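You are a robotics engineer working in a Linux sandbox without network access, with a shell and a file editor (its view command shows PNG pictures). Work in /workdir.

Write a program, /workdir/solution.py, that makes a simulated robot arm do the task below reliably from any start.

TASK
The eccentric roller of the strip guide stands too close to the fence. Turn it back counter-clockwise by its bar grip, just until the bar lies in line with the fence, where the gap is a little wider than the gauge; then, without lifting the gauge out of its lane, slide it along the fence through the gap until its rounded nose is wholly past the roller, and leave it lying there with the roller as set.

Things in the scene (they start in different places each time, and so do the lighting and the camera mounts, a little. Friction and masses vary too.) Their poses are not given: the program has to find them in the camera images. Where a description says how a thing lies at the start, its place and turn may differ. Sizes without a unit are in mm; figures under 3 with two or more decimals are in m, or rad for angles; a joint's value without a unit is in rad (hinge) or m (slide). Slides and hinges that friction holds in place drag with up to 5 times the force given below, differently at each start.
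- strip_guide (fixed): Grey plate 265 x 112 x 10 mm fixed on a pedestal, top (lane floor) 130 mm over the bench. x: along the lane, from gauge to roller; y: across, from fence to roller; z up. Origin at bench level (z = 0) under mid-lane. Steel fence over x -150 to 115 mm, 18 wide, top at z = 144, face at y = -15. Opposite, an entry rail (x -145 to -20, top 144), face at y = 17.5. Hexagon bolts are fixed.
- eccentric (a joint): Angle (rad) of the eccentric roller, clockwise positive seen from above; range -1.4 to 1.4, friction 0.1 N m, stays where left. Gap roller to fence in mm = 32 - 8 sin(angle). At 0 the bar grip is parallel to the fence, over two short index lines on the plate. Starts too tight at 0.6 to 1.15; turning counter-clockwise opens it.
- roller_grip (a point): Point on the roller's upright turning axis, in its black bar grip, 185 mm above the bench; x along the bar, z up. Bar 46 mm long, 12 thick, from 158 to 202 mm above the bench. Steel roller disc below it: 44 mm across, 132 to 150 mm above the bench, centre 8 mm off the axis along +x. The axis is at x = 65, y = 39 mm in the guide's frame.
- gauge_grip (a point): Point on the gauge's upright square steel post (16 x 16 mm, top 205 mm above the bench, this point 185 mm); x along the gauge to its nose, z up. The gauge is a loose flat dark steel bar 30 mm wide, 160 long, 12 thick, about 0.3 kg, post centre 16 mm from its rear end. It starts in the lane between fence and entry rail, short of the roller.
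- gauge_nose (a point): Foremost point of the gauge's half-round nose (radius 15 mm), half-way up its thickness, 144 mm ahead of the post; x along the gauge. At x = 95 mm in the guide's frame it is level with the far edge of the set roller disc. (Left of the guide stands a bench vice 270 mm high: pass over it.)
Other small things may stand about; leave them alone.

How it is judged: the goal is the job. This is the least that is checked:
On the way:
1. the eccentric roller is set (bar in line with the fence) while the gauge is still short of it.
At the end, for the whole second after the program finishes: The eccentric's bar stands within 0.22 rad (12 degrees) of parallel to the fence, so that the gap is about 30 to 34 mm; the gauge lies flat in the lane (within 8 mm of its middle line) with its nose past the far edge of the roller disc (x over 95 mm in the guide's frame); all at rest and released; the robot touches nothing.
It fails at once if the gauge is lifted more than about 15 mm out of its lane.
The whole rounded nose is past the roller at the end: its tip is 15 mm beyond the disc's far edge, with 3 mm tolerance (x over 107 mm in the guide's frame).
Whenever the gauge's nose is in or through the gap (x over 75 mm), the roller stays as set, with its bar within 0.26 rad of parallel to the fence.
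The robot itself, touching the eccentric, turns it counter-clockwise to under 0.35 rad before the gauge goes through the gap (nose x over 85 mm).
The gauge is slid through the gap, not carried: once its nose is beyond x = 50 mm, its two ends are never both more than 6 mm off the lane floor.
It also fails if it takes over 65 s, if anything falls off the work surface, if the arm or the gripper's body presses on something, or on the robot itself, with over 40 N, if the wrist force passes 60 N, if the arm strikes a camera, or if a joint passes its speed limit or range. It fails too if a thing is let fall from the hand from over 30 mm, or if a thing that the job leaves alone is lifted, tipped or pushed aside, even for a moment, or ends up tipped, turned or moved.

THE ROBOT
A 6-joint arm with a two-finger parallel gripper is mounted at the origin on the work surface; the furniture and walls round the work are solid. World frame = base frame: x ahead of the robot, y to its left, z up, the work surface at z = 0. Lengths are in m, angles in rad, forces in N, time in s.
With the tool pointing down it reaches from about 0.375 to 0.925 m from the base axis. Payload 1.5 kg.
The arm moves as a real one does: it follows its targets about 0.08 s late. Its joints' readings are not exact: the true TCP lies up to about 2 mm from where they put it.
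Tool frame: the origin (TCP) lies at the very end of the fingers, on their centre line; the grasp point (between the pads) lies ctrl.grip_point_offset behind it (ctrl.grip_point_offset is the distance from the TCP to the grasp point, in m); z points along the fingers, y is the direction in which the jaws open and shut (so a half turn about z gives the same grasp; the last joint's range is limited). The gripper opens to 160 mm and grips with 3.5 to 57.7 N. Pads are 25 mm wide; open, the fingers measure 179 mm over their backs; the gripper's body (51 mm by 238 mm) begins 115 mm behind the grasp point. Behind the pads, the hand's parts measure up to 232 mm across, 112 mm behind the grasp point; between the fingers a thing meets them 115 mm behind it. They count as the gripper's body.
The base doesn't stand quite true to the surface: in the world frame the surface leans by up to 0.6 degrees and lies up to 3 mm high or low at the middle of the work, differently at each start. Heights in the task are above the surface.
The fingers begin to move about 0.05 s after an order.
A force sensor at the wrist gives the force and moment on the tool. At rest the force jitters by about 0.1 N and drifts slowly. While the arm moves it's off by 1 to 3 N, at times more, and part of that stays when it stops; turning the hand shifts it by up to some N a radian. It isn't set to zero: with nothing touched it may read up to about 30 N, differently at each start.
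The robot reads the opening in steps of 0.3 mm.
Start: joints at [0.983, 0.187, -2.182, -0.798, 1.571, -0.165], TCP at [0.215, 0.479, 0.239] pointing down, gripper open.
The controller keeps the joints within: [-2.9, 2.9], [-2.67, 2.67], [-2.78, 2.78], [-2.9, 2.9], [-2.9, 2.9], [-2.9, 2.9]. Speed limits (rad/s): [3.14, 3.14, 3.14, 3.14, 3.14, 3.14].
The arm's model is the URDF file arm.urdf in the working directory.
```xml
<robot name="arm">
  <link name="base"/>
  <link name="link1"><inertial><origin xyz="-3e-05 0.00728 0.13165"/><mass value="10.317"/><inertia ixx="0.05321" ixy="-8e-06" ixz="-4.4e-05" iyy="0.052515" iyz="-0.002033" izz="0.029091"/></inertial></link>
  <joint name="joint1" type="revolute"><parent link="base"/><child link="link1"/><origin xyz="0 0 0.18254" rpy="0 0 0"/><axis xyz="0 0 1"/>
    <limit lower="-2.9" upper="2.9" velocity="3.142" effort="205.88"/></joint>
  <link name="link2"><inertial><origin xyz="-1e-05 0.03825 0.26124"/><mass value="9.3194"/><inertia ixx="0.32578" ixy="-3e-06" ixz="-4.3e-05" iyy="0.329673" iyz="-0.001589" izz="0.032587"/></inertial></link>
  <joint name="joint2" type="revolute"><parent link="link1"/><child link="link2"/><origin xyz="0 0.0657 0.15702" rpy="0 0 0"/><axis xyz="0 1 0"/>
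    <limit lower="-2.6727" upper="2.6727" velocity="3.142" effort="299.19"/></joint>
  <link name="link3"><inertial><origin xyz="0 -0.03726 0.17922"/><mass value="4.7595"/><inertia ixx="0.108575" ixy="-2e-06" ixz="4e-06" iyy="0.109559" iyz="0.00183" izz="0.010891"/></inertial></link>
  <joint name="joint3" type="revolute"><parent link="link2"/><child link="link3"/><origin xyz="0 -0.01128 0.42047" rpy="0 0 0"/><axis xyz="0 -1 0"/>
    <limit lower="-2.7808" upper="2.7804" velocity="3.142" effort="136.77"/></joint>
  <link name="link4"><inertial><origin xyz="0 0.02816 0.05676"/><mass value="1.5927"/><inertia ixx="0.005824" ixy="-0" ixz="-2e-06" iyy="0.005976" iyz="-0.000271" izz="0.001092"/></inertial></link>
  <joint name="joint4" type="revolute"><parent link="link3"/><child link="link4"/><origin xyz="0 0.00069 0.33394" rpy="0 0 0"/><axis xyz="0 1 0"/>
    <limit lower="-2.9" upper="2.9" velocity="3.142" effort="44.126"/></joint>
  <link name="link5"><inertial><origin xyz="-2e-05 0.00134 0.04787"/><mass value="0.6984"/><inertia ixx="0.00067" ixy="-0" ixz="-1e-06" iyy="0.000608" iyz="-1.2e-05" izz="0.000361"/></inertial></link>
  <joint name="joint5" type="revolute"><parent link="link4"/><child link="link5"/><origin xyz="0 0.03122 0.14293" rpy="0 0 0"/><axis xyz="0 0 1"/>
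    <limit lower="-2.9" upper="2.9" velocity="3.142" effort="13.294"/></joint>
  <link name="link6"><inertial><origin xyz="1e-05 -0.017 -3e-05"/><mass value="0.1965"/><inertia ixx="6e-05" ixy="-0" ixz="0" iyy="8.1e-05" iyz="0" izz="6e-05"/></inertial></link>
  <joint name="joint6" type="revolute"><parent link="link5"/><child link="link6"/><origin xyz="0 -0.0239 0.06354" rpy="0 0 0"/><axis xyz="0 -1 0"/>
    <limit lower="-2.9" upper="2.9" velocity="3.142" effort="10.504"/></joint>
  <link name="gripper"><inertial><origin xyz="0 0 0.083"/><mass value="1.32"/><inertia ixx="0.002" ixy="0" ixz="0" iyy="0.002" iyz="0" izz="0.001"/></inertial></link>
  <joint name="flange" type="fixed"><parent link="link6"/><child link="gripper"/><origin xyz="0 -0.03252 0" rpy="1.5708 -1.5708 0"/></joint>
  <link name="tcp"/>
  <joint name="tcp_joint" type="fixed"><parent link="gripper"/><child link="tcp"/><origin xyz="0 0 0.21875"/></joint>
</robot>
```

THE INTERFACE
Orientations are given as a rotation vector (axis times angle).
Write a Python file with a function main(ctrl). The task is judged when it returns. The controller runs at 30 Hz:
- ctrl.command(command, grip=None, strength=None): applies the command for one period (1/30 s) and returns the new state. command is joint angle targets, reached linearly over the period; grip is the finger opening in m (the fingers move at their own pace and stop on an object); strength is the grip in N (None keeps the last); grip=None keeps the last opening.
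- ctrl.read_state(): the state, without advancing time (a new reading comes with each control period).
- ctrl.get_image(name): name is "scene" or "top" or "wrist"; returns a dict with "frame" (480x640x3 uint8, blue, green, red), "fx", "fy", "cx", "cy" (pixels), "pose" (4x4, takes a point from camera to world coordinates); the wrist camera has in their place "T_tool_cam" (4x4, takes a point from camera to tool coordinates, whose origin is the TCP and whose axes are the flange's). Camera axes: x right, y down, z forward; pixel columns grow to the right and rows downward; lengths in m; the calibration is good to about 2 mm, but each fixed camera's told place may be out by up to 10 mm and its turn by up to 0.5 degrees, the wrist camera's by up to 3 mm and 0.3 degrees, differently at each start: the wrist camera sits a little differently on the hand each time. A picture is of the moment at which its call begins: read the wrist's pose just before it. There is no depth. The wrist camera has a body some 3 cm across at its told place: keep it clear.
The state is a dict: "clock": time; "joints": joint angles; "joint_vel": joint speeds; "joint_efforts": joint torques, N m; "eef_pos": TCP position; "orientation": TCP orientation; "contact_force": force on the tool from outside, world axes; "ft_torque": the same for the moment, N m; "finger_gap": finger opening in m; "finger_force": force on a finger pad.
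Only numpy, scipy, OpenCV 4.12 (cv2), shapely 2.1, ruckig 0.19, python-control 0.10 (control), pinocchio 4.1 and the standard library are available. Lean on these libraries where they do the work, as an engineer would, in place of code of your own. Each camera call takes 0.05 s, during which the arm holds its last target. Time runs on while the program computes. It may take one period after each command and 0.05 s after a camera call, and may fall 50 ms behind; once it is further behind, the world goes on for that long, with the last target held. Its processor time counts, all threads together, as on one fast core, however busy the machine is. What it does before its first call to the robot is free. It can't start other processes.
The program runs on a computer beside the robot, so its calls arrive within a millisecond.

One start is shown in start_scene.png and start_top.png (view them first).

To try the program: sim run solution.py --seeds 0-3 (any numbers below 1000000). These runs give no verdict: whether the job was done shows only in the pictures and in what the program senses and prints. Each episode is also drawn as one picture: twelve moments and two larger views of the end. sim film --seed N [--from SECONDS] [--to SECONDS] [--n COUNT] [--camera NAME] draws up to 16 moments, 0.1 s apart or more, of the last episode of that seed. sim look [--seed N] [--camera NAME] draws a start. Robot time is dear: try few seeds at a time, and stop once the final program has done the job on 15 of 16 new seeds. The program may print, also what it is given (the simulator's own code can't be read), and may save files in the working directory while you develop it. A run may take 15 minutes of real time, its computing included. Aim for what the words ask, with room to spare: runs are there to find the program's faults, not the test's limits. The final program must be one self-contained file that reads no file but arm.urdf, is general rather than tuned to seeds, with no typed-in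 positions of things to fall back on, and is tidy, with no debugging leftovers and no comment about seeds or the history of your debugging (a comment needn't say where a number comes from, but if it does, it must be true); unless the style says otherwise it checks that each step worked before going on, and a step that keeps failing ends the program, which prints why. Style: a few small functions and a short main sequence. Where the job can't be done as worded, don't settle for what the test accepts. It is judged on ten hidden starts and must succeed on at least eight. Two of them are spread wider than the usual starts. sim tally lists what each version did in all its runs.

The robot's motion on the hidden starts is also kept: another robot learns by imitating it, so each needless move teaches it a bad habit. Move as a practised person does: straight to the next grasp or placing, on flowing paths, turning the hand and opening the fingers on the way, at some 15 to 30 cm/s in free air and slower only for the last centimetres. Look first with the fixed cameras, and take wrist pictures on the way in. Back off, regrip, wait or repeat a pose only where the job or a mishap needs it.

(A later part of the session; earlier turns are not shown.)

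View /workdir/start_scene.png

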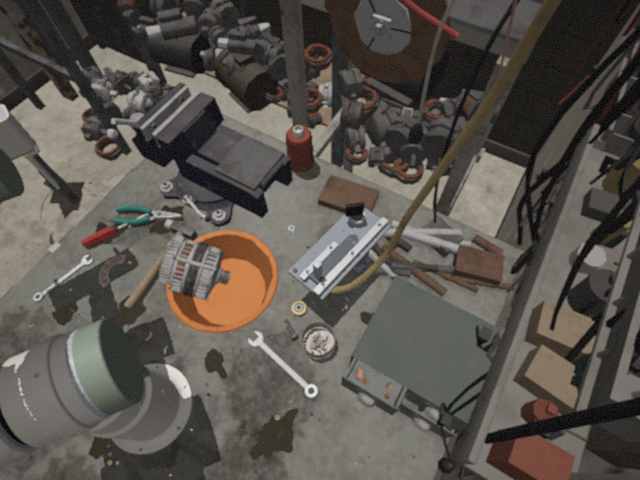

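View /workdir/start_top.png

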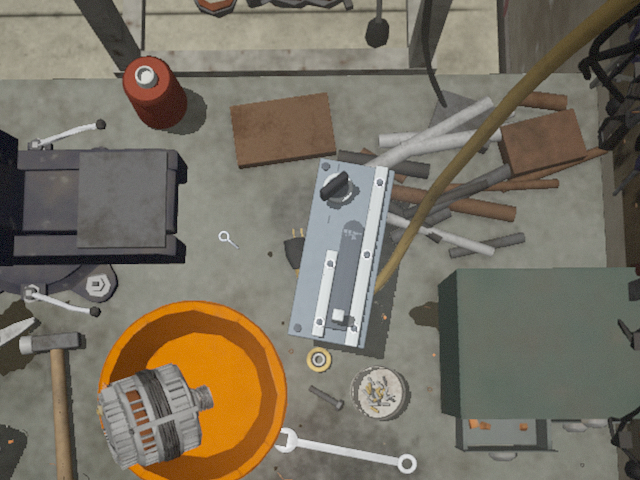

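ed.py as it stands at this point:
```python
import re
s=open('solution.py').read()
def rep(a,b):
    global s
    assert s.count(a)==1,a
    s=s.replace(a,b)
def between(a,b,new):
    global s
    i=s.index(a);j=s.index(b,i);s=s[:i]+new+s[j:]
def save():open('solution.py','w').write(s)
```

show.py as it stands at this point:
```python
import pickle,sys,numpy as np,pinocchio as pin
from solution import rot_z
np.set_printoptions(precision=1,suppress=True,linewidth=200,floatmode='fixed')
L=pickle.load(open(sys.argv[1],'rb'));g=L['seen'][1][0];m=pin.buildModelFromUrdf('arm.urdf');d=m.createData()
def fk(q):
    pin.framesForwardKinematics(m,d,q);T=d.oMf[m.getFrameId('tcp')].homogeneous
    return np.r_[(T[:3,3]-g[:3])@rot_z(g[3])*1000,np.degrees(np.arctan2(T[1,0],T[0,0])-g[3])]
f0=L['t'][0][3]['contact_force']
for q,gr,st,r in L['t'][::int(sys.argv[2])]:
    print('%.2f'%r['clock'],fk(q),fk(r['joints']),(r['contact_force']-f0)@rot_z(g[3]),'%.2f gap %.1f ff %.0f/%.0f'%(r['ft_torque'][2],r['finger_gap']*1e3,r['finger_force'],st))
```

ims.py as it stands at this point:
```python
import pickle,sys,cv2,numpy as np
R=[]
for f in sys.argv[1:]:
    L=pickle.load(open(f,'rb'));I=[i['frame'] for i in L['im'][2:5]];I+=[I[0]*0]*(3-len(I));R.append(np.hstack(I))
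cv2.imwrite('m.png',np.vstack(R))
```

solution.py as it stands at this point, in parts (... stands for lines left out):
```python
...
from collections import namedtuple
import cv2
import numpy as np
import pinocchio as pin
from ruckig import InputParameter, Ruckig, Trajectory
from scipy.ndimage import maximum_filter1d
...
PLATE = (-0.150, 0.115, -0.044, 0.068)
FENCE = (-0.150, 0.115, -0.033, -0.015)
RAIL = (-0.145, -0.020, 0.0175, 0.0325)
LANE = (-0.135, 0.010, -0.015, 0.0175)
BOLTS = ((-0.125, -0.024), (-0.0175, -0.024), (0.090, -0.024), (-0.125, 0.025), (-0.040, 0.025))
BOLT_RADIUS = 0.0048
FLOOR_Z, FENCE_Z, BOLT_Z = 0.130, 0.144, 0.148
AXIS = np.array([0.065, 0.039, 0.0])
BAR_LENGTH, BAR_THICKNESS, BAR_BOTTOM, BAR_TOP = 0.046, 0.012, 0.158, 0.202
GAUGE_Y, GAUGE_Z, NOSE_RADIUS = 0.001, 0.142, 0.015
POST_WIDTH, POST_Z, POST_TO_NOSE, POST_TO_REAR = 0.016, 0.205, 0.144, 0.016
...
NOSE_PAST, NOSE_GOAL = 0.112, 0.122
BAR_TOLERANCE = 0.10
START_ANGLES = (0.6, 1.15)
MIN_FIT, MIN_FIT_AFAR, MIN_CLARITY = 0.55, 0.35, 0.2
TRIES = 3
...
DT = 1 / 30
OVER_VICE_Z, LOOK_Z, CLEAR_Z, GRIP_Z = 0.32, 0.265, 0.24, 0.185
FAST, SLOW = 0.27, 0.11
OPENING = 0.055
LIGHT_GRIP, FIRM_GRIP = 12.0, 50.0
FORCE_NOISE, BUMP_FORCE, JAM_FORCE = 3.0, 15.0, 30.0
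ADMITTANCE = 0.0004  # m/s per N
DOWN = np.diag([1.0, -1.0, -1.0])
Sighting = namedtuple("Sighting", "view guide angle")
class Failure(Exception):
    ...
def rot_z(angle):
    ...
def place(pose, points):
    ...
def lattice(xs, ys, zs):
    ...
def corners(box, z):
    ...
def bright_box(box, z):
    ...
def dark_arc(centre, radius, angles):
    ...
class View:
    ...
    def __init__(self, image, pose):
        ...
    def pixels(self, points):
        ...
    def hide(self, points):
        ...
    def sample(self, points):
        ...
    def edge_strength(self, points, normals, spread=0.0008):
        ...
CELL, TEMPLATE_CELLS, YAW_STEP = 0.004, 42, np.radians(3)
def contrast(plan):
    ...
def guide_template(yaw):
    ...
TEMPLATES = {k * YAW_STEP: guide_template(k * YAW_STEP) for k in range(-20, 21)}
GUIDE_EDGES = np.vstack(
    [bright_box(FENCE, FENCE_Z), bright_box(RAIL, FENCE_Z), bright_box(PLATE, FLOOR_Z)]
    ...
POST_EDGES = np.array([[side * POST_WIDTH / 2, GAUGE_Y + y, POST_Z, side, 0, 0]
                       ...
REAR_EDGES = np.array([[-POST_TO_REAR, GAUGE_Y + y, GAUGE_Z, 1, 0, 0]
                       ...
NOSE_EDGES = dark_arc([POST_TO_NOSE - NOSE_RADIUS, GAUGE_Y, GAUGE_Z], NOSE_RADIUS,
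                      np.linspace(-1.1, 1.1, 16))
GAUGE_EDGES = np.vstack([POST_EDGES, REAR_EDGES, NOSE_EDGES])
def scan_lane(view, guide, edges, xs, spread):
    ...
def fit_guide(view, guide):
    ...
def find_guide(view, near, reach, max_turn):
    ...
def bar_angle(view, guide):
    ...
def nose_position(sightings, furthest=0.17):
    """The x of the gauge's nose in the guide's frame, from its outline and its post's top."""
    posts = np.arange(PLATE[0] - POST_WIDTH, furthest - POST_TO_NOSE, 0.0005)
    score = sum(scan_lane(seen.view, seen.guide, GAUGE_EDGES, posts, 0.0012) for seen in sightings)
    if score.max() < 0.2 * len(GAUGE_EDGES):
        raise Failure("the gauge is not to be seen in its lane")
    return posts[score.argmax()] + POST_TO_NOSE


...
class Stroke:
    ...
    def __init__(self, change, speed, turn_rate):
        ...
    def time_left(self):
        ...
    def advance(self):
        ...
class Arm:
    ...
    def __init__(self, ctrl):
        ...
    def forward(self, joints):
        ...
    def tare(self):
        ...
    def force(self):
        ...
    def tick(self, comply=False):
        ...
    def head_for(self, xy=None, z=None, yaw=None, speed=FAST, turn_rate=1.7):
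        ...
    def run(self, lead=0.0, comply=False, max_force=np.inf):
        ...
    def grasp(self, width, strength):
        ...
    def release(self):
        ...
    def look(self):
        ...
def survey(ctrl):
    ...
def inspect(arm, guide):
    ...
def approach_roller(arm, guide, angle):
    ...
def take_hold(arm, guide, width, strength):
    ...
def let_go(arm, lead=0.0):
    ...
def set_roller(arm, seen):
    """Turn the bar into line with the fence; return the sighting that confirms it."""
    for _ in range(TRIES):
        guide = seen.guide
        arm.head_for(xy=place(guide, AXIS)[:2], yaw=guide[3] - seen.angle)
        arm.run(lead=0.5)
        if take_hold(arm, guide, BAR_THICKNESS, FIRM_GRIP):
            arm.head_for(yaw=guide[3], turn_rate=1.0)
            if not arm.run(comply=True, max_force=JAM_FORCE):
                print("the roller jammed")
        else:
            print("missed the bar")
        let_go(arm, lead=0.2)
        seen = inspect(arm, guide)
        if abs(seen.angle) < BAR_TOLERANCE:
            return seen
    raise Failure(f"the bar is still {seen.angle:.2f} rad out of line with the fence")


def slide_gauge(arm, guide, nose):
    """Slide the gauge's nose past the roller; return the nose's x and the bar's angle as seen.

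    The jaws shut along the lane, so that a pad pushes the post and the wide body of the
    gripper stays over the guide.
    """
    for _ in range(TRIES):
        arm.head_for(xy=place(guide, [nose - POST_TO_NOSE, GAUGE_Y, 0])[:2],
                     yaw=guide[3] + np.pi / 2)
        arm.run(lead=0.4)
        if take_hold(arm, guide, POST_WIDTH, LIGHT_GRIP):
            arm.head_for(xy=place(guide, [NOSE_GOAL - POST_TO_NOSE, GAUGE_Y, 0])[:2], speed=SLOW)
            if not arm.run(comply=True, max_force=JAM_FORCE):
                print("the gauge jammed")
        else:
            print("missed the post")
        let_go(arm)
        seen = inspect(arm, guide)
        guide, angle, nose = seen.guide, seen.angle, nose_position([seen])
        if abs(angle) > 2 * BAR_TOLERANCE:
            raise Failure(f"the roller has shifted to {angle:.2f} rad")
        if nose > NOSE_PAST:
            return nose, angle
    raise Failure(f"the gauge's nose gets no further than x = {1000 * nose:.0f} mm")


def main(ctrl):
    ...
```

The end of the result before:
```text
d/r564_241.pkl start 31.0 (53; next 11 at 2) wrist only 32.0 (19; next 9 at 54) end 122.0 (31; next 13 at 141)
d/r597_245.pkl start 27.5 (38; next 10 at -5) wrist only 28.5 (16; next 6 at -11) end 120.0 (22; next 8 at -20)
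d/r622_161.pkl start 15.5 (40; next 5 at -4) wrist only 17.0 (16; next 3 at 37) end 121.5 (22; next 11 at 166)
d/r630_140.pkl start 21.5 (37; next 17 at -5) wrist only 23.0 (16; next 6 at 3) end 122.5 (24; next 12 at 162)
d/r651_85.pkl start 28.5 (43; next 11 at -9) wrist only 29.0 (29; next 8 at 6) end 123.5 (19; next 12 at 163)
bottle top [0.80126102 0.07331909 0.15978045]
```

```bash
cd /workdir; python3 - <<'E'
from ed import *
rep('0.2 * len(GAUGE_EDGES)','0.25 * len(GAUGE_EDGES)')
save()
s=open('solution.py').read()
s=s.replace('arm.head_for(yaw=guide[3], turn_rate','arm.head_for(yaw=guide[3]-(.3 if _==0 else 0), turn_rate').replace('[NOSE_GOAL - POST','[NOSE_GOAL - (.03 if _==0 else 0) - POST')
open('fault.py','w').write(s+open('wrap.py').read())
E
sim run fault.py --seeds 38; sed -n '1,50p;85,240p' solution.py
```

```text
seed 38: ran (17.88 s, 0.2 s of it while the program computed)
  peaks (forces smoothed over 0.04 s; joint_speed as a share of its limit): {'wrist_N': 6.85, 'joint_speed': 0.64}
  printed:
    done: bar at 0.00 rad, nose at x = 125 mm
    [0.4965, -0.1951, -0.0017, 0.0343] fit 0.91 bar [0.86 0.61] nose 0.033
    [0.4878, -0.1993, -0.0037, 0.024] fit 0.85 bar [0.88 0.63] nose 0.0345
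    [0.4875, -0.2002, -0.005, 0.0235] fit 0.89 bar [0.3 0.7] nose 0.1215
    [0.4875, -0.201, -0.0044, 0.027] fit 0.80 bar [0.02 0.68] nose 0.1245
    [0.4902, -0.2027, -0.0025, 0.0213] fit 0.81 bar [0.   0.71] nose 0.092
    [0.4901, -0.2023, -0.0026, 0.0204] fit 0.77 bar [0.  0.7] nose 0.1245
    d/r496_195.pkl
seed 38 drawn, picture: /workdir/pics/film_11_38.png
1 run
"""Set the strip guide's eccentric roller, then slide the gauge through the gap.

A pose is (x, y, z, yaw) in the world frame; the hand always points down.
"""
from collections import namedtuple

import cv2
import numpy as np
import pinocchio as pin
from ruckig import InputParameter, Ruckig, Trajectory
from scipy.ndimage import maximum_filter1d

cv2.setNumThreads(1)

# Shape of the guide in its own frame. Boxes are (x0, x1, y0, y1).
PLATE = (-0.150, 0.115, -0.044, 0.068)
FENCE = (-0.150, 0.115, -0.033, -0.015)
RAIL = (-0.145, -0.020, 0.0175, 0.0325)
LANE = (-0.135, 0.010, -0.015, 0.0175)
BOLTS = ((-0.125, -0.024), (-0.0175, -0.024), (0.090, -0.024), (-0.125, 0.025), (-0.040, 0.025))
BOLT_RADIUS = 0.0048
FLOOR_Z, FENCE_Z, BOLT_Z = 0.130, 0.144, 0.148
AXIS = np.array([0.065, 0.039, 0.0])
BAR_LENGTH, BAR_THICKNESS, BAR_BOTTOM, BAR_TOP = 0.046, 0.012, 0.158, 0.202
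GAUGE_Y, GAUGE_Z, NOSE_RADIUS = 0.001, 0.142, 0.015
POST_WIDTH, POST_Z, POST_TO_NOSE, POST_TO_REAR = 0.016, 0.205, 0.144, 0.016

# The job.
NOSE_PAST, NOSE_GOAL = 0.112, 0.122
BAR_TOLERANCE = 0.10
START_ANGLES = (0.6, 1.15)
MIN_FIT, MIN_FIT_AFAR, MIN_CLARITY = 0.55, 0.35, 0.2
TRIES = 3

# Motion. GRIP_Z is the height of the grasp point; the other heights are the fingertips'.
DT = 1 / 30
OVER_VICE_Z, LOOK_Z, CLEAR_Z, GRIP_Z = 0.32, 0.265, 0.24, 0.185
FAST, SLOW = 0.27, 0.11
OPENING = 0.055
LIGHT_GRIP, FIRM_GRIP = 12.0, 50.0
FORCE_NOISE, BUMP_FORCE, JAM_FORCE = 3.0, 15.0, 30.0
ADMITTANCE = 0.0004  # m/s per N
DOWN = np.diag([1.0, -1.0, -1.0])

Sighting = namedtuple("Sighting", "view guide angle")


class Failure(Exception):
    """A step could not be done."""

    """Edge samples of a dark disc, in the same form."""
    outward = np.c_[np.cos(angles), np.sin(angles), np.zeros_like(angles)]
    return np.c_[centre + radius * outward, -outward]


# ------------------------------------------------------------------ vision

class View:
    """A picture as log brightness, with its camera. Unseen places read NaN."""

    def __init__(self, image, pose):
        self.pose = np.asarray(pose)
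        self.focal = np.array([image["fx"], image["fy"]])
        self.centre = np.array([image["cx"], image["cy"]])
        grey = cv2.cvtColor(image["frame"], cv2.COLOR_BGR2GRAY)
        self.light = np.log(grey.astype(np.float32) + 20)

    def pixels(self, points):
        p = (points - self.pose[:3, 3]) @ self.pose[:3, :3]
        return p[..., :2] / p[..., 2:] * self.focal + self.centre

    def hide(self, points):
        """Blank what the convex hull of the points covers."""
        hull = cv2.convexHull(self.pixels(points).astype(np.int32))
        self.light[cv2.fillConvexPoly(np.zeros(self.light.shape, np.uint8), hull, 1) > 0] = np.nan

    def sample(self, points):
        return cv2.remap(self.light, self.pixels(points).astype(np.float32), None,
                         cv2.INTER_LINEAR, borderValue=np.nan)

    def edge_strength(self, points, normals, spread=0.0008):
        step = spread * normals
        return self.sample(points - step) - self.sample(points + step)


CELL, TEMPLATE_CELLS, YAW_STEP = 0.004, 42, np.radians(3)


def contrast(plan):
    """Local contrast of a plan view, saturated so that the lighting matters little."""
    total, share = (cv2.GaussianBlur(np.float32(layer), (0, 0), 2.3)
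                    for layer in (np.nan_to_num(plan), np.isfinite(plan)))
    return np.nan_to_num(np.tanh((plan - total / (share + 1e-6)) / 0.08))


def guide_template(yaw):
    """Plan view of the turned guide; rows run along x and columns along y."""
    size, fine = 2 * TEMPLATE_CELLS + 1, 5
    canvas = np.zeros((size * fine, size * fine), np.float32)
    for box, shade in ((PLATE, 0.15), (LANE, -0.15), (FENCE, 0.4), (RAIL, 0.4)):
        cells = (corners(box, 0) @ rot_z(yaw).T)[:, 1::-1] / CELL + TEMPLATE_CELLS
        cv2.fillConvexPoly(canvas, np.round(cells * fine + fine // 2).astype(np.int32), shade)
    return contrast(cv2.resize(canvas, (size, size), interpolation=cv2.INTER_AREA))


TEMPLATES = {k * YAW_STEP: guide_template(k * YAW_STEP) for k in range(-20, 21)}
GUIDE_EDGES = np.vstack(
    [bright_box(FENCE, FENCE_Z), bright_box(RAIL, FENCE_Z), bright_box(PLATE, FLOOR_Z)]
    + [dark_arc([x, y, BOLT_Z], BOLT_RADIUS, np.arange(12) * np.pi / 6) for x, y in BOLTS])
# The gauge's edges across the lane, with the post's centre at x = 0.
POST_EDGES = np.array([[side * POST_WIDTH / 2, GAUGE_Y + y, POST_Z, side, 0, 0]
                       for side in (-1, 1) for y in np.linspace(-0.005, 0.005, 6)])
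REAR_EDGES = np.array([[-POST_TO_REAR, GAUGE_Y + y, GAUGE_Z, 1, 0, 0]
                       for y in np.linspace(-0.011, 0.011, 10)])
NOSE_EDGES = dark_arc([POST_TO_NOSE - NOSE_RADIUS, GAUGE_Y, GAUGE_Z], NOSE_RADIUS,
                      np.linspace(-1.1, 1.1, 16))
GAUGE_EDGES = np.vstack([POST_EDGES, REAR_EDGES, NOSE_EDGES])


def scan_lane(view, guide, edges, xs, spread):
    """How well the edges show in the picture when moved along the lane by each of xs."""
    points = lattice(xs, [0], [0])[:, 0] + edges[:, :3]
    strength = view.edge_strength(place(guide, points), edges[:, 3:] @ rot_z(guide[3]).T, spread)
    # Beyond the plate's end the background may be lighter or darker.
    strength = np.where(points[..., 0] > PLATE[1], abs(strength), strength)
    return np.nansum(np.tanh(strength / 0.15), 1)


def fit_guide(view, guide):
    """Pull the guide's model onto the picture's edges; return it and the share that fits."""
    for reach in (0.008, 0.007, 0.005, 0.003, 0.002):
        points = place(guide, GUIDE_EDGES[:, :3])
        normals = GUIDE_EDGES[:, 3:] @ rot_z(guide[3]).T
        shifts = np.linspace(-reach, reach, 25)
        strength = view.edge_strength(points[:, None] + shifts[:, None] * normals[:, None],
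                                      normals[:, None])
        seen = np.isfinite(strength[:, abs(shifts) <= 0.002]).all(1)
        strength = np.nan_to_num(strength) * seen[:, None]
        # Each sample takes the nearest clear edge, however strong the ones further off are.
        clear = np.clip(strength / 0.1, 0, 1) * (strength == maximum_filter1d(strength, 7))
        nearest = (clear * (2 - abs(shifts) / reach)).argmax(1)
        miss = shifts[nearest]
        trust = clear[np.arange(len(miss)), nearest] * (abs(miss) < reach)
        rays = points - view.pose[:3, 3]
        jacobian = np.c_[normals[:, :2], -(normals * rays).sum(1) / rays[:, 2],
                         np.cross(points - guide[:3], normals)[:, 2]]
        on_bench, change = np.diag([1e-6, 1e-6, 0.3, 1e-6]), np.zeros(4)
        for _ in range(5):
            weighted = jacobian.T * trust / (1 + (3 * (miss - jacobian @ change) / reach) ** 2)
            change = np.linalg.solve(weighted @ jacobian + on_bench,
                                     weighted @ miss - on_bench[2] * guide[2])
        guide = guide + change
    fits = (abs(miss - jacobian @ change) < 0.001) & (trust > 0.3)
    return guide, fits.sum() / max(seen.sum(), len(seen) / 3)


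def find_guide(view, near, reach, max_turn):
    """Search round a pose for the guide; return its pose and the share of edges that fit."""
    half = round(reach / CELL)
    steps = CELL * np.arange(-half - TEMPLATE_CELLS, half + TEMPLATE_CELLS + 1)
    plan = contrast(view.sample(place(near, lattice(steps, steps, [FENCE_Z])[:, :, 0])))
    yaws = [yaw for yaw in TEMPLATES if abs(yaw) <= max_turn]
    scores = np.array([cv2.matchTemplate(plan, TEMPLATES[yaw], cv2.TM_CCORR) for yaw in yaws])
    best = scores.max(0)
    peaks = np.argwhere(best == cv2.dilate(best, np.ones((25, 25))))
    candidates = []
    for row, col in sorted(peaks, key=lambda peak: -best[tuple(peak)])[:5]:
        origin = place(near, [(row - half) * CELL, (col - half) * CELL, 0])
        yaw = near[3] + yaws[scores[:, row, col].argmax()]
        candidates.append(fit_guide(view, np.r_[origin, yaw]))
    guide, fit = max(candidates, key=lambda found: found[1])
    # The long edges fit anywhere along the lane; the bolts and the ends settle where.
    xs, across = np.arange(-0.06, 0.06, 0.002), GUIDE_EDGES[abs(GUIDE_EDGES[:, 3]) > 0.1]
    x = xs[scan_lane(view, guide, across, xs, 0.0025).argmax()]
    shifted = fit_guide(view, np.r_[place(guide, [x, 0, 0]), guide[3]])
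    return max((guide, fit), shifted, key=lambda found: found[1])


def bar_angle(view, guide):
    """The eccentric's clockwise angle, from the black bar's silhouette, and how well that shows."""
    angles = np.arange(-1.4, 1.4, 0.02)
    score = 0
    for side in range(4):
        depth, length = np.roll([BAR_LENGTH, BAR_THICKNESS], side)
        facing = guide[3] - angles + side * np.pi / 2
        outward = np.c_[np.cos(facing), np.sin(facing), 0 * facing][:, None]
        middle = place(guide, AXIS) + depth / 2 * outward
        face_shows = ((view.pose[:3, 3] - middle) * outward).sum(-1) > 0
        middle[..., 2] += np.where(face_shows, BAR_BOTTOM, BAR_TOP)
        line = middle + length * np.linspace(-0.4, 0.4, 14)[:, None] * np.cross([0, 0, 1], outward)
        strength = np.nan_to_num([view.edge_strength(line + slack * outward, -outward)
                                  for slack in np.linspace(-0.0035, 0.0015, 11)])
        score += length * np.tanh(strength / 0.6).mean(2).max(0)
    return angles[score.argmax()], score.max() / (2 * (BAR_LENGTH + BAR_THICKNESS))


def nose_position(sightings, furthest=0.17):
    """The x of the gauge's nose in the guide's frame, from its outline and its post's top."""
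    posts = np.arange(PLATE[0] - POST_WIDTH, furthest - POST_TO_NOSE, 0.0005)
    score = sum(scan_lane(seen.view, seen.guide, GAUGE_EDGES, posts, 0.0012) for seen in sightings)
    if score.max() < 0.25 * len(GAUGE_EDGES):
        raise Failure("the gauge is not to be seen in its lane")
    return posts[score.argmax()] + POST_TO_NOSE


# ------------------------------------------------------------------ motion
```

```bash
cd /workdir; sim run solution.py --seeds 5000-5007 | grep -v printed
```

```text
seed 5000: ran (13.05 s, 0.07 s of it while the program computed)
  peaks (forces smoothed over 0.04 s; joint_speed as a share of its limit): {'wrist_N': 12.57, 'joint_speed': 0.59}
    done: bar at 0.00 rad, nose at x = 124 mm
seed 5001: ran (12.44 s, 0.09 s of it while the program computed)
  peaks (forces smoothed over 0.04 s; joint_speed as a share of its limit): {'wrist_N': 5.52, 'joint_speed': 0.6}
    done: bar at 0.00 rad, nose at x = 122 mm
seed 5002: ran (12.98 s, 0.1 s of it while the program computed)
  peaks (forces smoothed over 0.04 s; joint_speed as a share of its limit): {'wrist_N': 8.77, 'joint_speed': 0.6}
    done: bar at 0.00 rad, nose at x = 122 mm
seed 5003: ran (12.84 s, 0.09 s of it while the program computed)
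  peaks (forces smoothed over 0.04 s; joint_speed as a share of its limit): {'wrist_N': 9.53, 'joint_speed': 0.62}
    done: bar at 0.02 rad, nose at x = 122 mm
seed 5004: ran (12.52 s, 0.1 s of it while the program computed)
  peaks (forces smoothed over 0.04 s; joint_speed as a share of its limit): {'wrist_N': 5.91, 'joint_speed': 0.6}
    done: bar at 0.00 rad, nose at x = 123 mm
seed 5005: ran (12.42 s, 0.11 s of it while the program computed)
  peaks (forces smoothed over 0.04 s; joint_speed as a share of its limit): {'wrist_N': 6.43, 'joint_speed': 0.64}
    done: bar at 0.00 rad, nose at x = 124 mm
seed 5006: ran (12.83 s, 0.08 s of it while the program computed)
  peaks (forces smoothed over 0.04 s; joint_speed as a share of its limit): {'wrist_N': 9.51, 'joint_speed': 0.63}
    done: bar at 0.00 rad, nose at x = 122 mm
seed 5007: ran (12.97 s, 0.08 s of it while the program computed)
  peaks (forces smoothed over 0.04 s; joint_speed as a share of its limit): {'wrist_N': 30.43, 'joint_speed': 0.6}
    done: bar at 0.00 rad, nose at x = 125 mm
seed 5000 drawn, picture: /workdir/pics/film_19_5000.png
seed 5001 drawn, picture: /workdir/pics/film_19_5001.png
seed 5002 drawn, picture: /workdir/pics/film_19_5002.png
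seed 5003 drawn, picture: /workdir/pics/film_19_5003.png
seed 5004 drawn, picture: /workdir/pics/film_19_5004.png
seed 5005 drawn, picture: /workdir/pics/film_19_5005.png
seed 5006 drawn, picture: /workdir/pics/film_19_5006.png
seed 5007 drawn, picture: /workdir/pics/film_19_5007.png
8 run
```

```bash
cd /workdir; cat solution.py wrap.py > dev.py; sim run dev.py --seeds 5007 | tee o.txt; f=$(grep -o 'd/r.*pkl' o.txt); python3 show.py $f 2 | awk '($1>3.2&&$1<8.6)'; python3 ims.py $f
```

View /workdir/pics/film_19_5007.png

```text
seed 5007: ran (13.02 s, 0.13 s of it while the program computed)
  peaks (forces smoothed over 0.04 s; joint_speed as a share of its limit): {'wrist_N': 30.43, 'joint_speed': 0.6}
  printed:
    done: bar at 0.00 rad, nose at x = 125 mm
    [0.6308, -0.1059, -0.001, -0.0022] fit 0.93 bar [1.   0.82] nose 0.0155
    [0.6363, -0.0999, -0.0046, -0.0069] fit 0.93 bar [1.   0.59] nose 0.0175
    [0.6326, -0.0978, -0.0045, -0.005] fit 0.82 bar [0.   0.67] nose None
    [0.6286, -0.1017, -0.0041, -0.0074] fit 0.88 bar [0.   0.61] nose 0.1245
    d/r630_105.pkl
seed 5007 drawn, picture: /workdir/pics/film_20_5007.png
1 run
3.22 [ 58.0  34.7 284.5 -57.0] [ 50.9  38.5 288.5 -57.2] [-0.9 -1.0 -0.0] -0.04 gap 54.9 ff 0/12
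3.33 [ 59.2  33.5 277.4 -57.0] [ 55.9  33.3 276.8 -57.2] [-1.1 -0.8 -1.4] -0.03 gap 54.9 ff 0/12
3.40 [ 60.0  34.0 271.2 -57.1] [ 57.0  33.7 275.2 -57.1] [-2.6  0.2 -0.3] -0.03 gap 54.9 ff 0/12
3.47 [ 61.9  35.9 265.4 -57.1] [ 60.7  33.4 274.5 -57.1] [-1.7 -0.6  2.1] -0.03 gap 54.9 ff 0/12
3.53 [ 63.9  37.9 258.8 -57.2] [ 61.8  34.4 268.3 -57.2] [-2.5 -0.9  0.6] -0.04 gap 54.9 ff 0/12
3.60 [ 64.9  38.9 251.5 -57.3] [ 63.3  37.4 260.4 -57.2] [-2.0  0.4 -0.0] -0.03 gap 54.9 ff 0/12
3.67 [ 65.0  39.0 244.2 -57.3] [ 64.7  39.2 252.6 -57.2] [-1.9  0.2  0.0] -0.03 gap 54.9 ff 0/12
3.73 [ 65.0  39.0 236.8 -57.3] [ 64.8  39.5 244.6 -57.2] [-2.1 -0.3 -0.2] -0.03 gap 54.9 ff 0/12
3.80 [ 65.0  39.0 229.5 -57.3] [ 64.6  39.3 236.9 -57.3] [-1.8 -0.2  0.1] -0.03 gap 54.9 ff 0/12
3.87 [ 65.0  39.0 222.2 -57.3] [ 64.7  39.5 229.8 -57.3] [-2.0 -0.1 -0.2] -0.03 gap 54.9 ff 0/12
3.93 [ 65.0  39.0 214.8 -57.3] [ 64.9  39.4 222.8 -57.3] [-1.7 -0.0 -0.3] -0.03 gap 54.9 ff 0/12
4.00 [ 65.0  39.0 207.5 -57.3] [ 65.1  39.3 215.7 -57.3] [-2.1 -0.3  0.2] -0.03 gap 54.9 ff 0/12
4.07 [ 65.0  39.0 200.2 -57.3] [ 65.1  39.4 208.3 -57.3] [-2.0  0.3  0.1] -0.04 gap 54.9 ff 0/12
4.13 [ 65.0  39.0 192.8 -57.3] [ 65.1  39.3 200.9 -57.3] [-1.6 -0.1 -0.0] -0.04 gap 54.9 ff 0/12
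4.20 [ 65.0  39.0 185.5 -57.3] [ 65.1  39.3 193.6 -57.3] [-2.1 -0.6 -0.3] -0.04 gap 54.9 ff 0/12
4.27 [ 65.0  39.0 179.0 -57.3] [ 65.1  39.4 186.3 -57.3] [-2.0 -0.1 -0.3] -0.03 gap 54.9 ff 0/12
4.33 [ 65.0  39.0 174.9 -57.3] [ 64.8  39.3 179.1 -57.3] [-2.0  0.3 -0.2] -0.03 gap 54.9 ff 0/12
4.40 [ 65.0  39.0 173.6 -57.3] [ 63.9  39.5 173.3 -57.3] [-1.9 -0.3 -0.6] -0.03 gap 54.9 ff 0/12
4.47 [ 65.0  39.0 173.5 -57.3] [ 63.6  39.6 171.2 -57.3] [-2.1 -0.1 -1.5] -0.04 gap 54.9 ff 0/12
4.53 [ 65.0  39.0 173.5 -57.3] [ 64.8  39.4 172.6 -57.3] [-1.4 -0.2  0.1] -0.03 gap 54.2 ff 0/12
4.60 [ 65.0  39.0 173.5 -57.3] [ 65.2  39.3 173.4 -57.3] [-1.7 -0.1  0.3] -0.03 gap 46.4 ff 0/12
4.67 [ 65.0  39.0 173.5 -57.3] [ 65.0  39.3 173.3 -57.3] [-1.9 -0.2 -0.3] -0.03 gap 35.1 ff 0/12
4.73 [ 65.0  39.0 173.5 -57.3] [ 65.2  39.3 173.6 -57.3] [-1.7 -0.3  0.3] -0.04 gap 24.2 ff 0/12
4.80 [ 65.0  39.0 173.5 -57.3] [ 63.7  37.8 173.2 -57.3] [-15.1  -1.4   9.0] -0.02 gap 17.7 ff 5/12
4.87 [ 64.6  39.0 173.9 -57.3] [ 62.0  36.5 173.1 -57.3] [-30.2  -0.5  21.6] -0.01 gap 13.0 ff 12/16
4.93 [ 64.0  39.0 174.2 -57.2] [ 61.5  36.2 173.2 -57.1] [-21.3  -2.1  11.3] 0.36 gap 11.9 ff 50/50
5.00 [ 63.6  39.0 174.5 -56.6] [ 61.4  36.3 173.2 -57.1] [-11.0  -3.3   2.5] 0.31 gap 11.9 ff 50/50
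5.07 [ 63.5  39.0 174.5 -55.0] [ 61.4  36.3 173.3 -56.7] [-8.2 -3.1 -0.2] -0.16 gap 11.9 ff 50/50
5.13 [ 63.4  39.0 174.5 -52.2] [ 61.4  36.3 173.3 -55.4] [-8.1 -2.6  0.0] -0.53 gap 11.9 ff 50/50
5.20 [ 63.3  39.0 174.5 -48.7] [ 61.4  36.3 173.3 -52.8] [-7.5 -2.7 -0.1] -0.52 gap 11.9 ff 50/50
5.27 [ 63.3  39.0 174.5 -44.9] [ 61.5  36.4 173.3 -49.5] [-7.1 -3.3 -0.8] -0.52 gap 11.9 ff 50/50
5.33 [ 63.2  39.0 174.5 -41.1] [ 61.5  36.4 173.3 -45.8] [-6.1 -2.7 -0.6] -0.51 gap 11.9 ff 50/50
5.40 [ 63.2  39.0 174.5 -37.2] [ 61.6  36.5 173.3 -42.0] [-5.1 -2.3 -1.6] -0.50 gap 11.9 ff 50/50
5.47 [ 63.2  39.0 174.5 -33.4] [ 61.6  36.5 173.3 -38.2] [-4.3 -2.4 -2.0] -0.50 gap 11.9 ff 50/50
5.53 [ 63.2  39.0 174.5 -29.6] [ 61.7  36.6 173.3 -34.3] [-4.2 -2.7 -2.8] -0.48 gap 11.9 ff 50/50
5.60 [ 63.2  39.0 174.5 -25.8] [ 61.7  36.6 173.3 -30.5] [-4.2 -2.6 -3.1] -0.49 gap 11.9 ff 50/50
5.67 [ 63.2  39.0 174.5 -22.0] [ 61.8  36.7 173.3 -26.7] [-3.5 -2.6 -3.6] -0.48 gap 11.9 ff 50/50
5.73 [ 63.2  39.0 174.5 -18.1] [ 61.8  36.8 173.3 -22.9] [-3.5 -3.0 -3.5] -0.47 gap 11.9 ff 50/50
5.80 [ 63.2  39.0 174.5 -14.3] [ 61.8  36.9 173.3 -19.1] [-3.0 -2.2 -3.9] -0.47 gap 11.9 ff 50/50
5.87 [ 63.2  39.0 174.5 -10.5] [ 61.8  36.9 173.3 -15.2] [-2.9 -2.9 -3.9] -0.45 gap 11.9 ff 50/50
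5.93 [ 63.2  39.0 174.5  -6.8] [ 61.9  37.0 173.3 -11.4] [-3.3 -2.5 -3.8] -0.46 gap 11.9 ff 50/50
6.00 [ 63.2  39.0 174.5  -3.5] [ 61.9  37.1 173.3  -7.7] [-2.6 -2.1 -4.0] -0.44 gap 11.9 ff 50/50
6.07 [ 63.2  39.0 174.5  -1.3] [ 61.9  37.1 173.3  -4.5] [-3.2 -1.8 -4.2] -0.43 gap 11.9 ff 50/50
6.13 [ 63.2  39.0 174.5  -0.3] [ 61.9  37.2 173.3  -2.2] [-2.9 -1.8 -3.9] -0.42 gap 11.9 ff 50/50
6.20 [ 63.2  39.0 174.5  -0.0] [ 61.9  37.2 173.3  -1.0] [-3.2 -2.0 -3.8] -0.42 gap 11.9 ff 50/50
6.27 [ 63.2  39.0 174.5  -0.0] [ 61.9  37.2 173.3  -0.4] [-3.8 -2.4 -3.4] -0.41 gap 11.9 ff 50/50
6.33 [ 63.2  39.0 174.5  -0.0] [ 62.0  37.6 173.3   0.0] [-3.4 -2.3 -1.7] 0.18 gap 12.6 ff 1/50
6.40 [ 63.2  39.0 174.5  -0.0] [ 64.0  39.3 175.1   0.1] [-0.3 -0.6  0.8] 0.06 gap 21.5 ff 0/50
6.47 [ 63.2  39.0 174.5  -0.0] [ 64.2  39.1 175.6   0.1] [-0.6 -0.4  0.1] 0.07 gap 33.8 ff 0/50
6.53 [ 63.2  39.0 175.5  -0.0] [ 63.7  38.6 175.1   0.0] [-1.0 -1.0 -0.5] 0.07 gap 47.1 ff 0/50
6.60 [ 63.2  39.0 179.1  -0.0] [ 63.5  39.1 175.4   0.0] [-0.6 -0.2 -0.5] 0.06 gap 52.9 ff 0/50
6.67 [ 63.2  39.0 186.2  -0.0] [ 62.2  38.9 176.9   0.0] [-0.6 -1.0 -1.7] 0.06 gap 54.6 ff 0/50
6.73 [ 63.2  39.0 196.6  -0.0] [ 61.4  39.1 182.4  -0.0] [-0.7 -1.4 -2.0] 0.06 gap 54.9 ff 0/50
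6.80 [ 63.2  39.0 208.9  -0.0] [ 62.0  39.1 193.1   0.0] [-0.5 -0.5 -0.5] 0.07 gap 54.9 ff 0/50
6.87 [ 63.2  39.0 221.3  -0.0] [ 63.0  38.9 206.8   0.0] [-0.7 -0.2  0.3] 0.06 gap 54.9 ff 0/50
6.93 [ 63.2  39.0 231.9  -0.0] [ 63.9  38.8 220.9   0.0] [-0.6 -0.5  0.0] 0.07 gap 54.9 ff 0/50
7.00 [ 63.2  39.0 239.4  -0.0] [ 64.7  38.7 233.5   0.0] [-1.5 -0.3  0.8] 0.05 gap 54.9 ff 0/50
7.12 [ 63.0  38.9 243.4   0.1] [ 66.4  38.5 246.3   0.0] [ 0.0 -0.7  3.1] 0.06 gap 54.9 ff 0/50
7.18 [ 61.8  38.7 244.5   0.7] [ 63.3  38.9 244.2   0.1] [-1.0 -0.9 -0.7] 0.06 gap 54.9 ff 0/50
7.25 [ 58.3  38.0 244.6   2.3] [ 61.5  39.3 243.5   0.8] [-0.2 -0.7 -0.3] 0.06 gap 54.9 ff 0/50
7.32 [ 52.2  36.9 244.6   5.1] [ 59.2  39.4 244.2   2.4] [ 0.3 -0.4  0.1] 0.06 gap 54.9 ff 0/50
7.38 [ 43.3  35.2 244.6   9.3] [ 53.4  38.5 243.6   5.1] [0.4 0.1 0.0] 0.07 gap 54.9 ff 0/50
7.45 [ 31.8  33.0 244.6  14.6] [ 44.7  37.0 243.2   9.1] [ 1.0 -0.2  0.4] 0.06 gap 54.9 ff 0/50
7.52 [ 18.6  30.4 244.6  20.8] [ 33.6  34.9 243.3  14.2] [ 0.5 -0.7  0.0] 0.08 gap 54.9 ff 0/50
7.58 [  4.7  27.8 244.6  27.3] [ 20.6  32.3 243.6  20.2] [ 0.6 -1.0  0.7] 0.08 gap 54.9 ff 0/50
7.65 [ -9.2  25.1 244.6  33.8] [  6.6  29.6 244.0  26.5] [-0.1 -1.5  0.0] 0.09 gap 54.9 ff 0/50
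7.72 [-23.1  22.4 244.6  40.3] [ -7.4  26.9 244.3  33.0] [ 0.4 -0.9  0.3] 0.09 gap 54.9 ff 0/50
7.78 [-37.0  19.7 244.6  46.8] [-21.3  24.1 244.7  39.5] [-0.7 -0.4 -0.1] 0.10 gap 54.9 ff 0/50
7.85 [-50.9  17.1 244.6  53.2] [-35.1  21.4 244.9  46.0] [ 0.1  0.2 -0.6] 0.11 gap 54.9 ff 0/50
7.92 [-64.9  14.4 244.6  59.7] [-49.0  18.7 245.1  52.5] [-0.3  0.2  0.0] 0.11 gap 54.9 ff 0/50
7.98 [-78.8  11.7 244.6  66.2] [-62.8  15.9 245.3  59.0] [ 0.2 -0.6  0.3] 0.11 gap 54.9 ff 0/50
8.05 [-92.4   9.1 244.6  72.6] [-76.7  13.2 245.4  65.4] [1.7 0.2 0.3] 0.11 gap 54.9 ff 0/50
8.12 [-104.9    6.7  244.6   78.4] [-90.4  10.6 245.6  71.8] [ 0.2 -0.2  0.8] 0.12 gap 54.9 ff 0/50
8.18 [-115.0    4.8  243.6   83.1] [-103.1    8.1  245.7   77.5] [-0.7 -0.8 -0.2] 0.12 gap 54.9 ff 0/50
8.25 [-122.4    3.3  240.0   86.6] [-113.4    6.0  245.6   82.3] [-0.7  0.6  0.7] 0.11 gap 54.9 ff 0/50
8.32 [-127.1    2.4  233.8   88.8] [-120.3    4.1  243.9   86.0] [-0.4  0.5  1.9] 0.12 gap 54.9 ff 0/50
8.38 [-129.3    2.0  226.5   89.8] [-125.1    3.0  238.8   88.3] [-0.1  0.4  1.4] 0.11 gap 54.9 ff 0/50
8.45 [-129.8    1.9  219.2   90.0] [-128.1    2.6  231.3   89.5] [-0.5  0.3 -0.1] 0.10 gap 54.9 ff 0/50
8.52 [-129.8    1.9  211.8   90.1] [-129.2    2.5  223.2   90.0] [ 0.2  0.3 -0.3] 0.11 gap 54.9 ff 0/50
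8.58 [-129.8    1.9  204.5   90.1] [-129.0    2.5  215.6   90.1] [ 0.0  0.1 -0.1] 0.10 gap 54.9 ff 0/50
```

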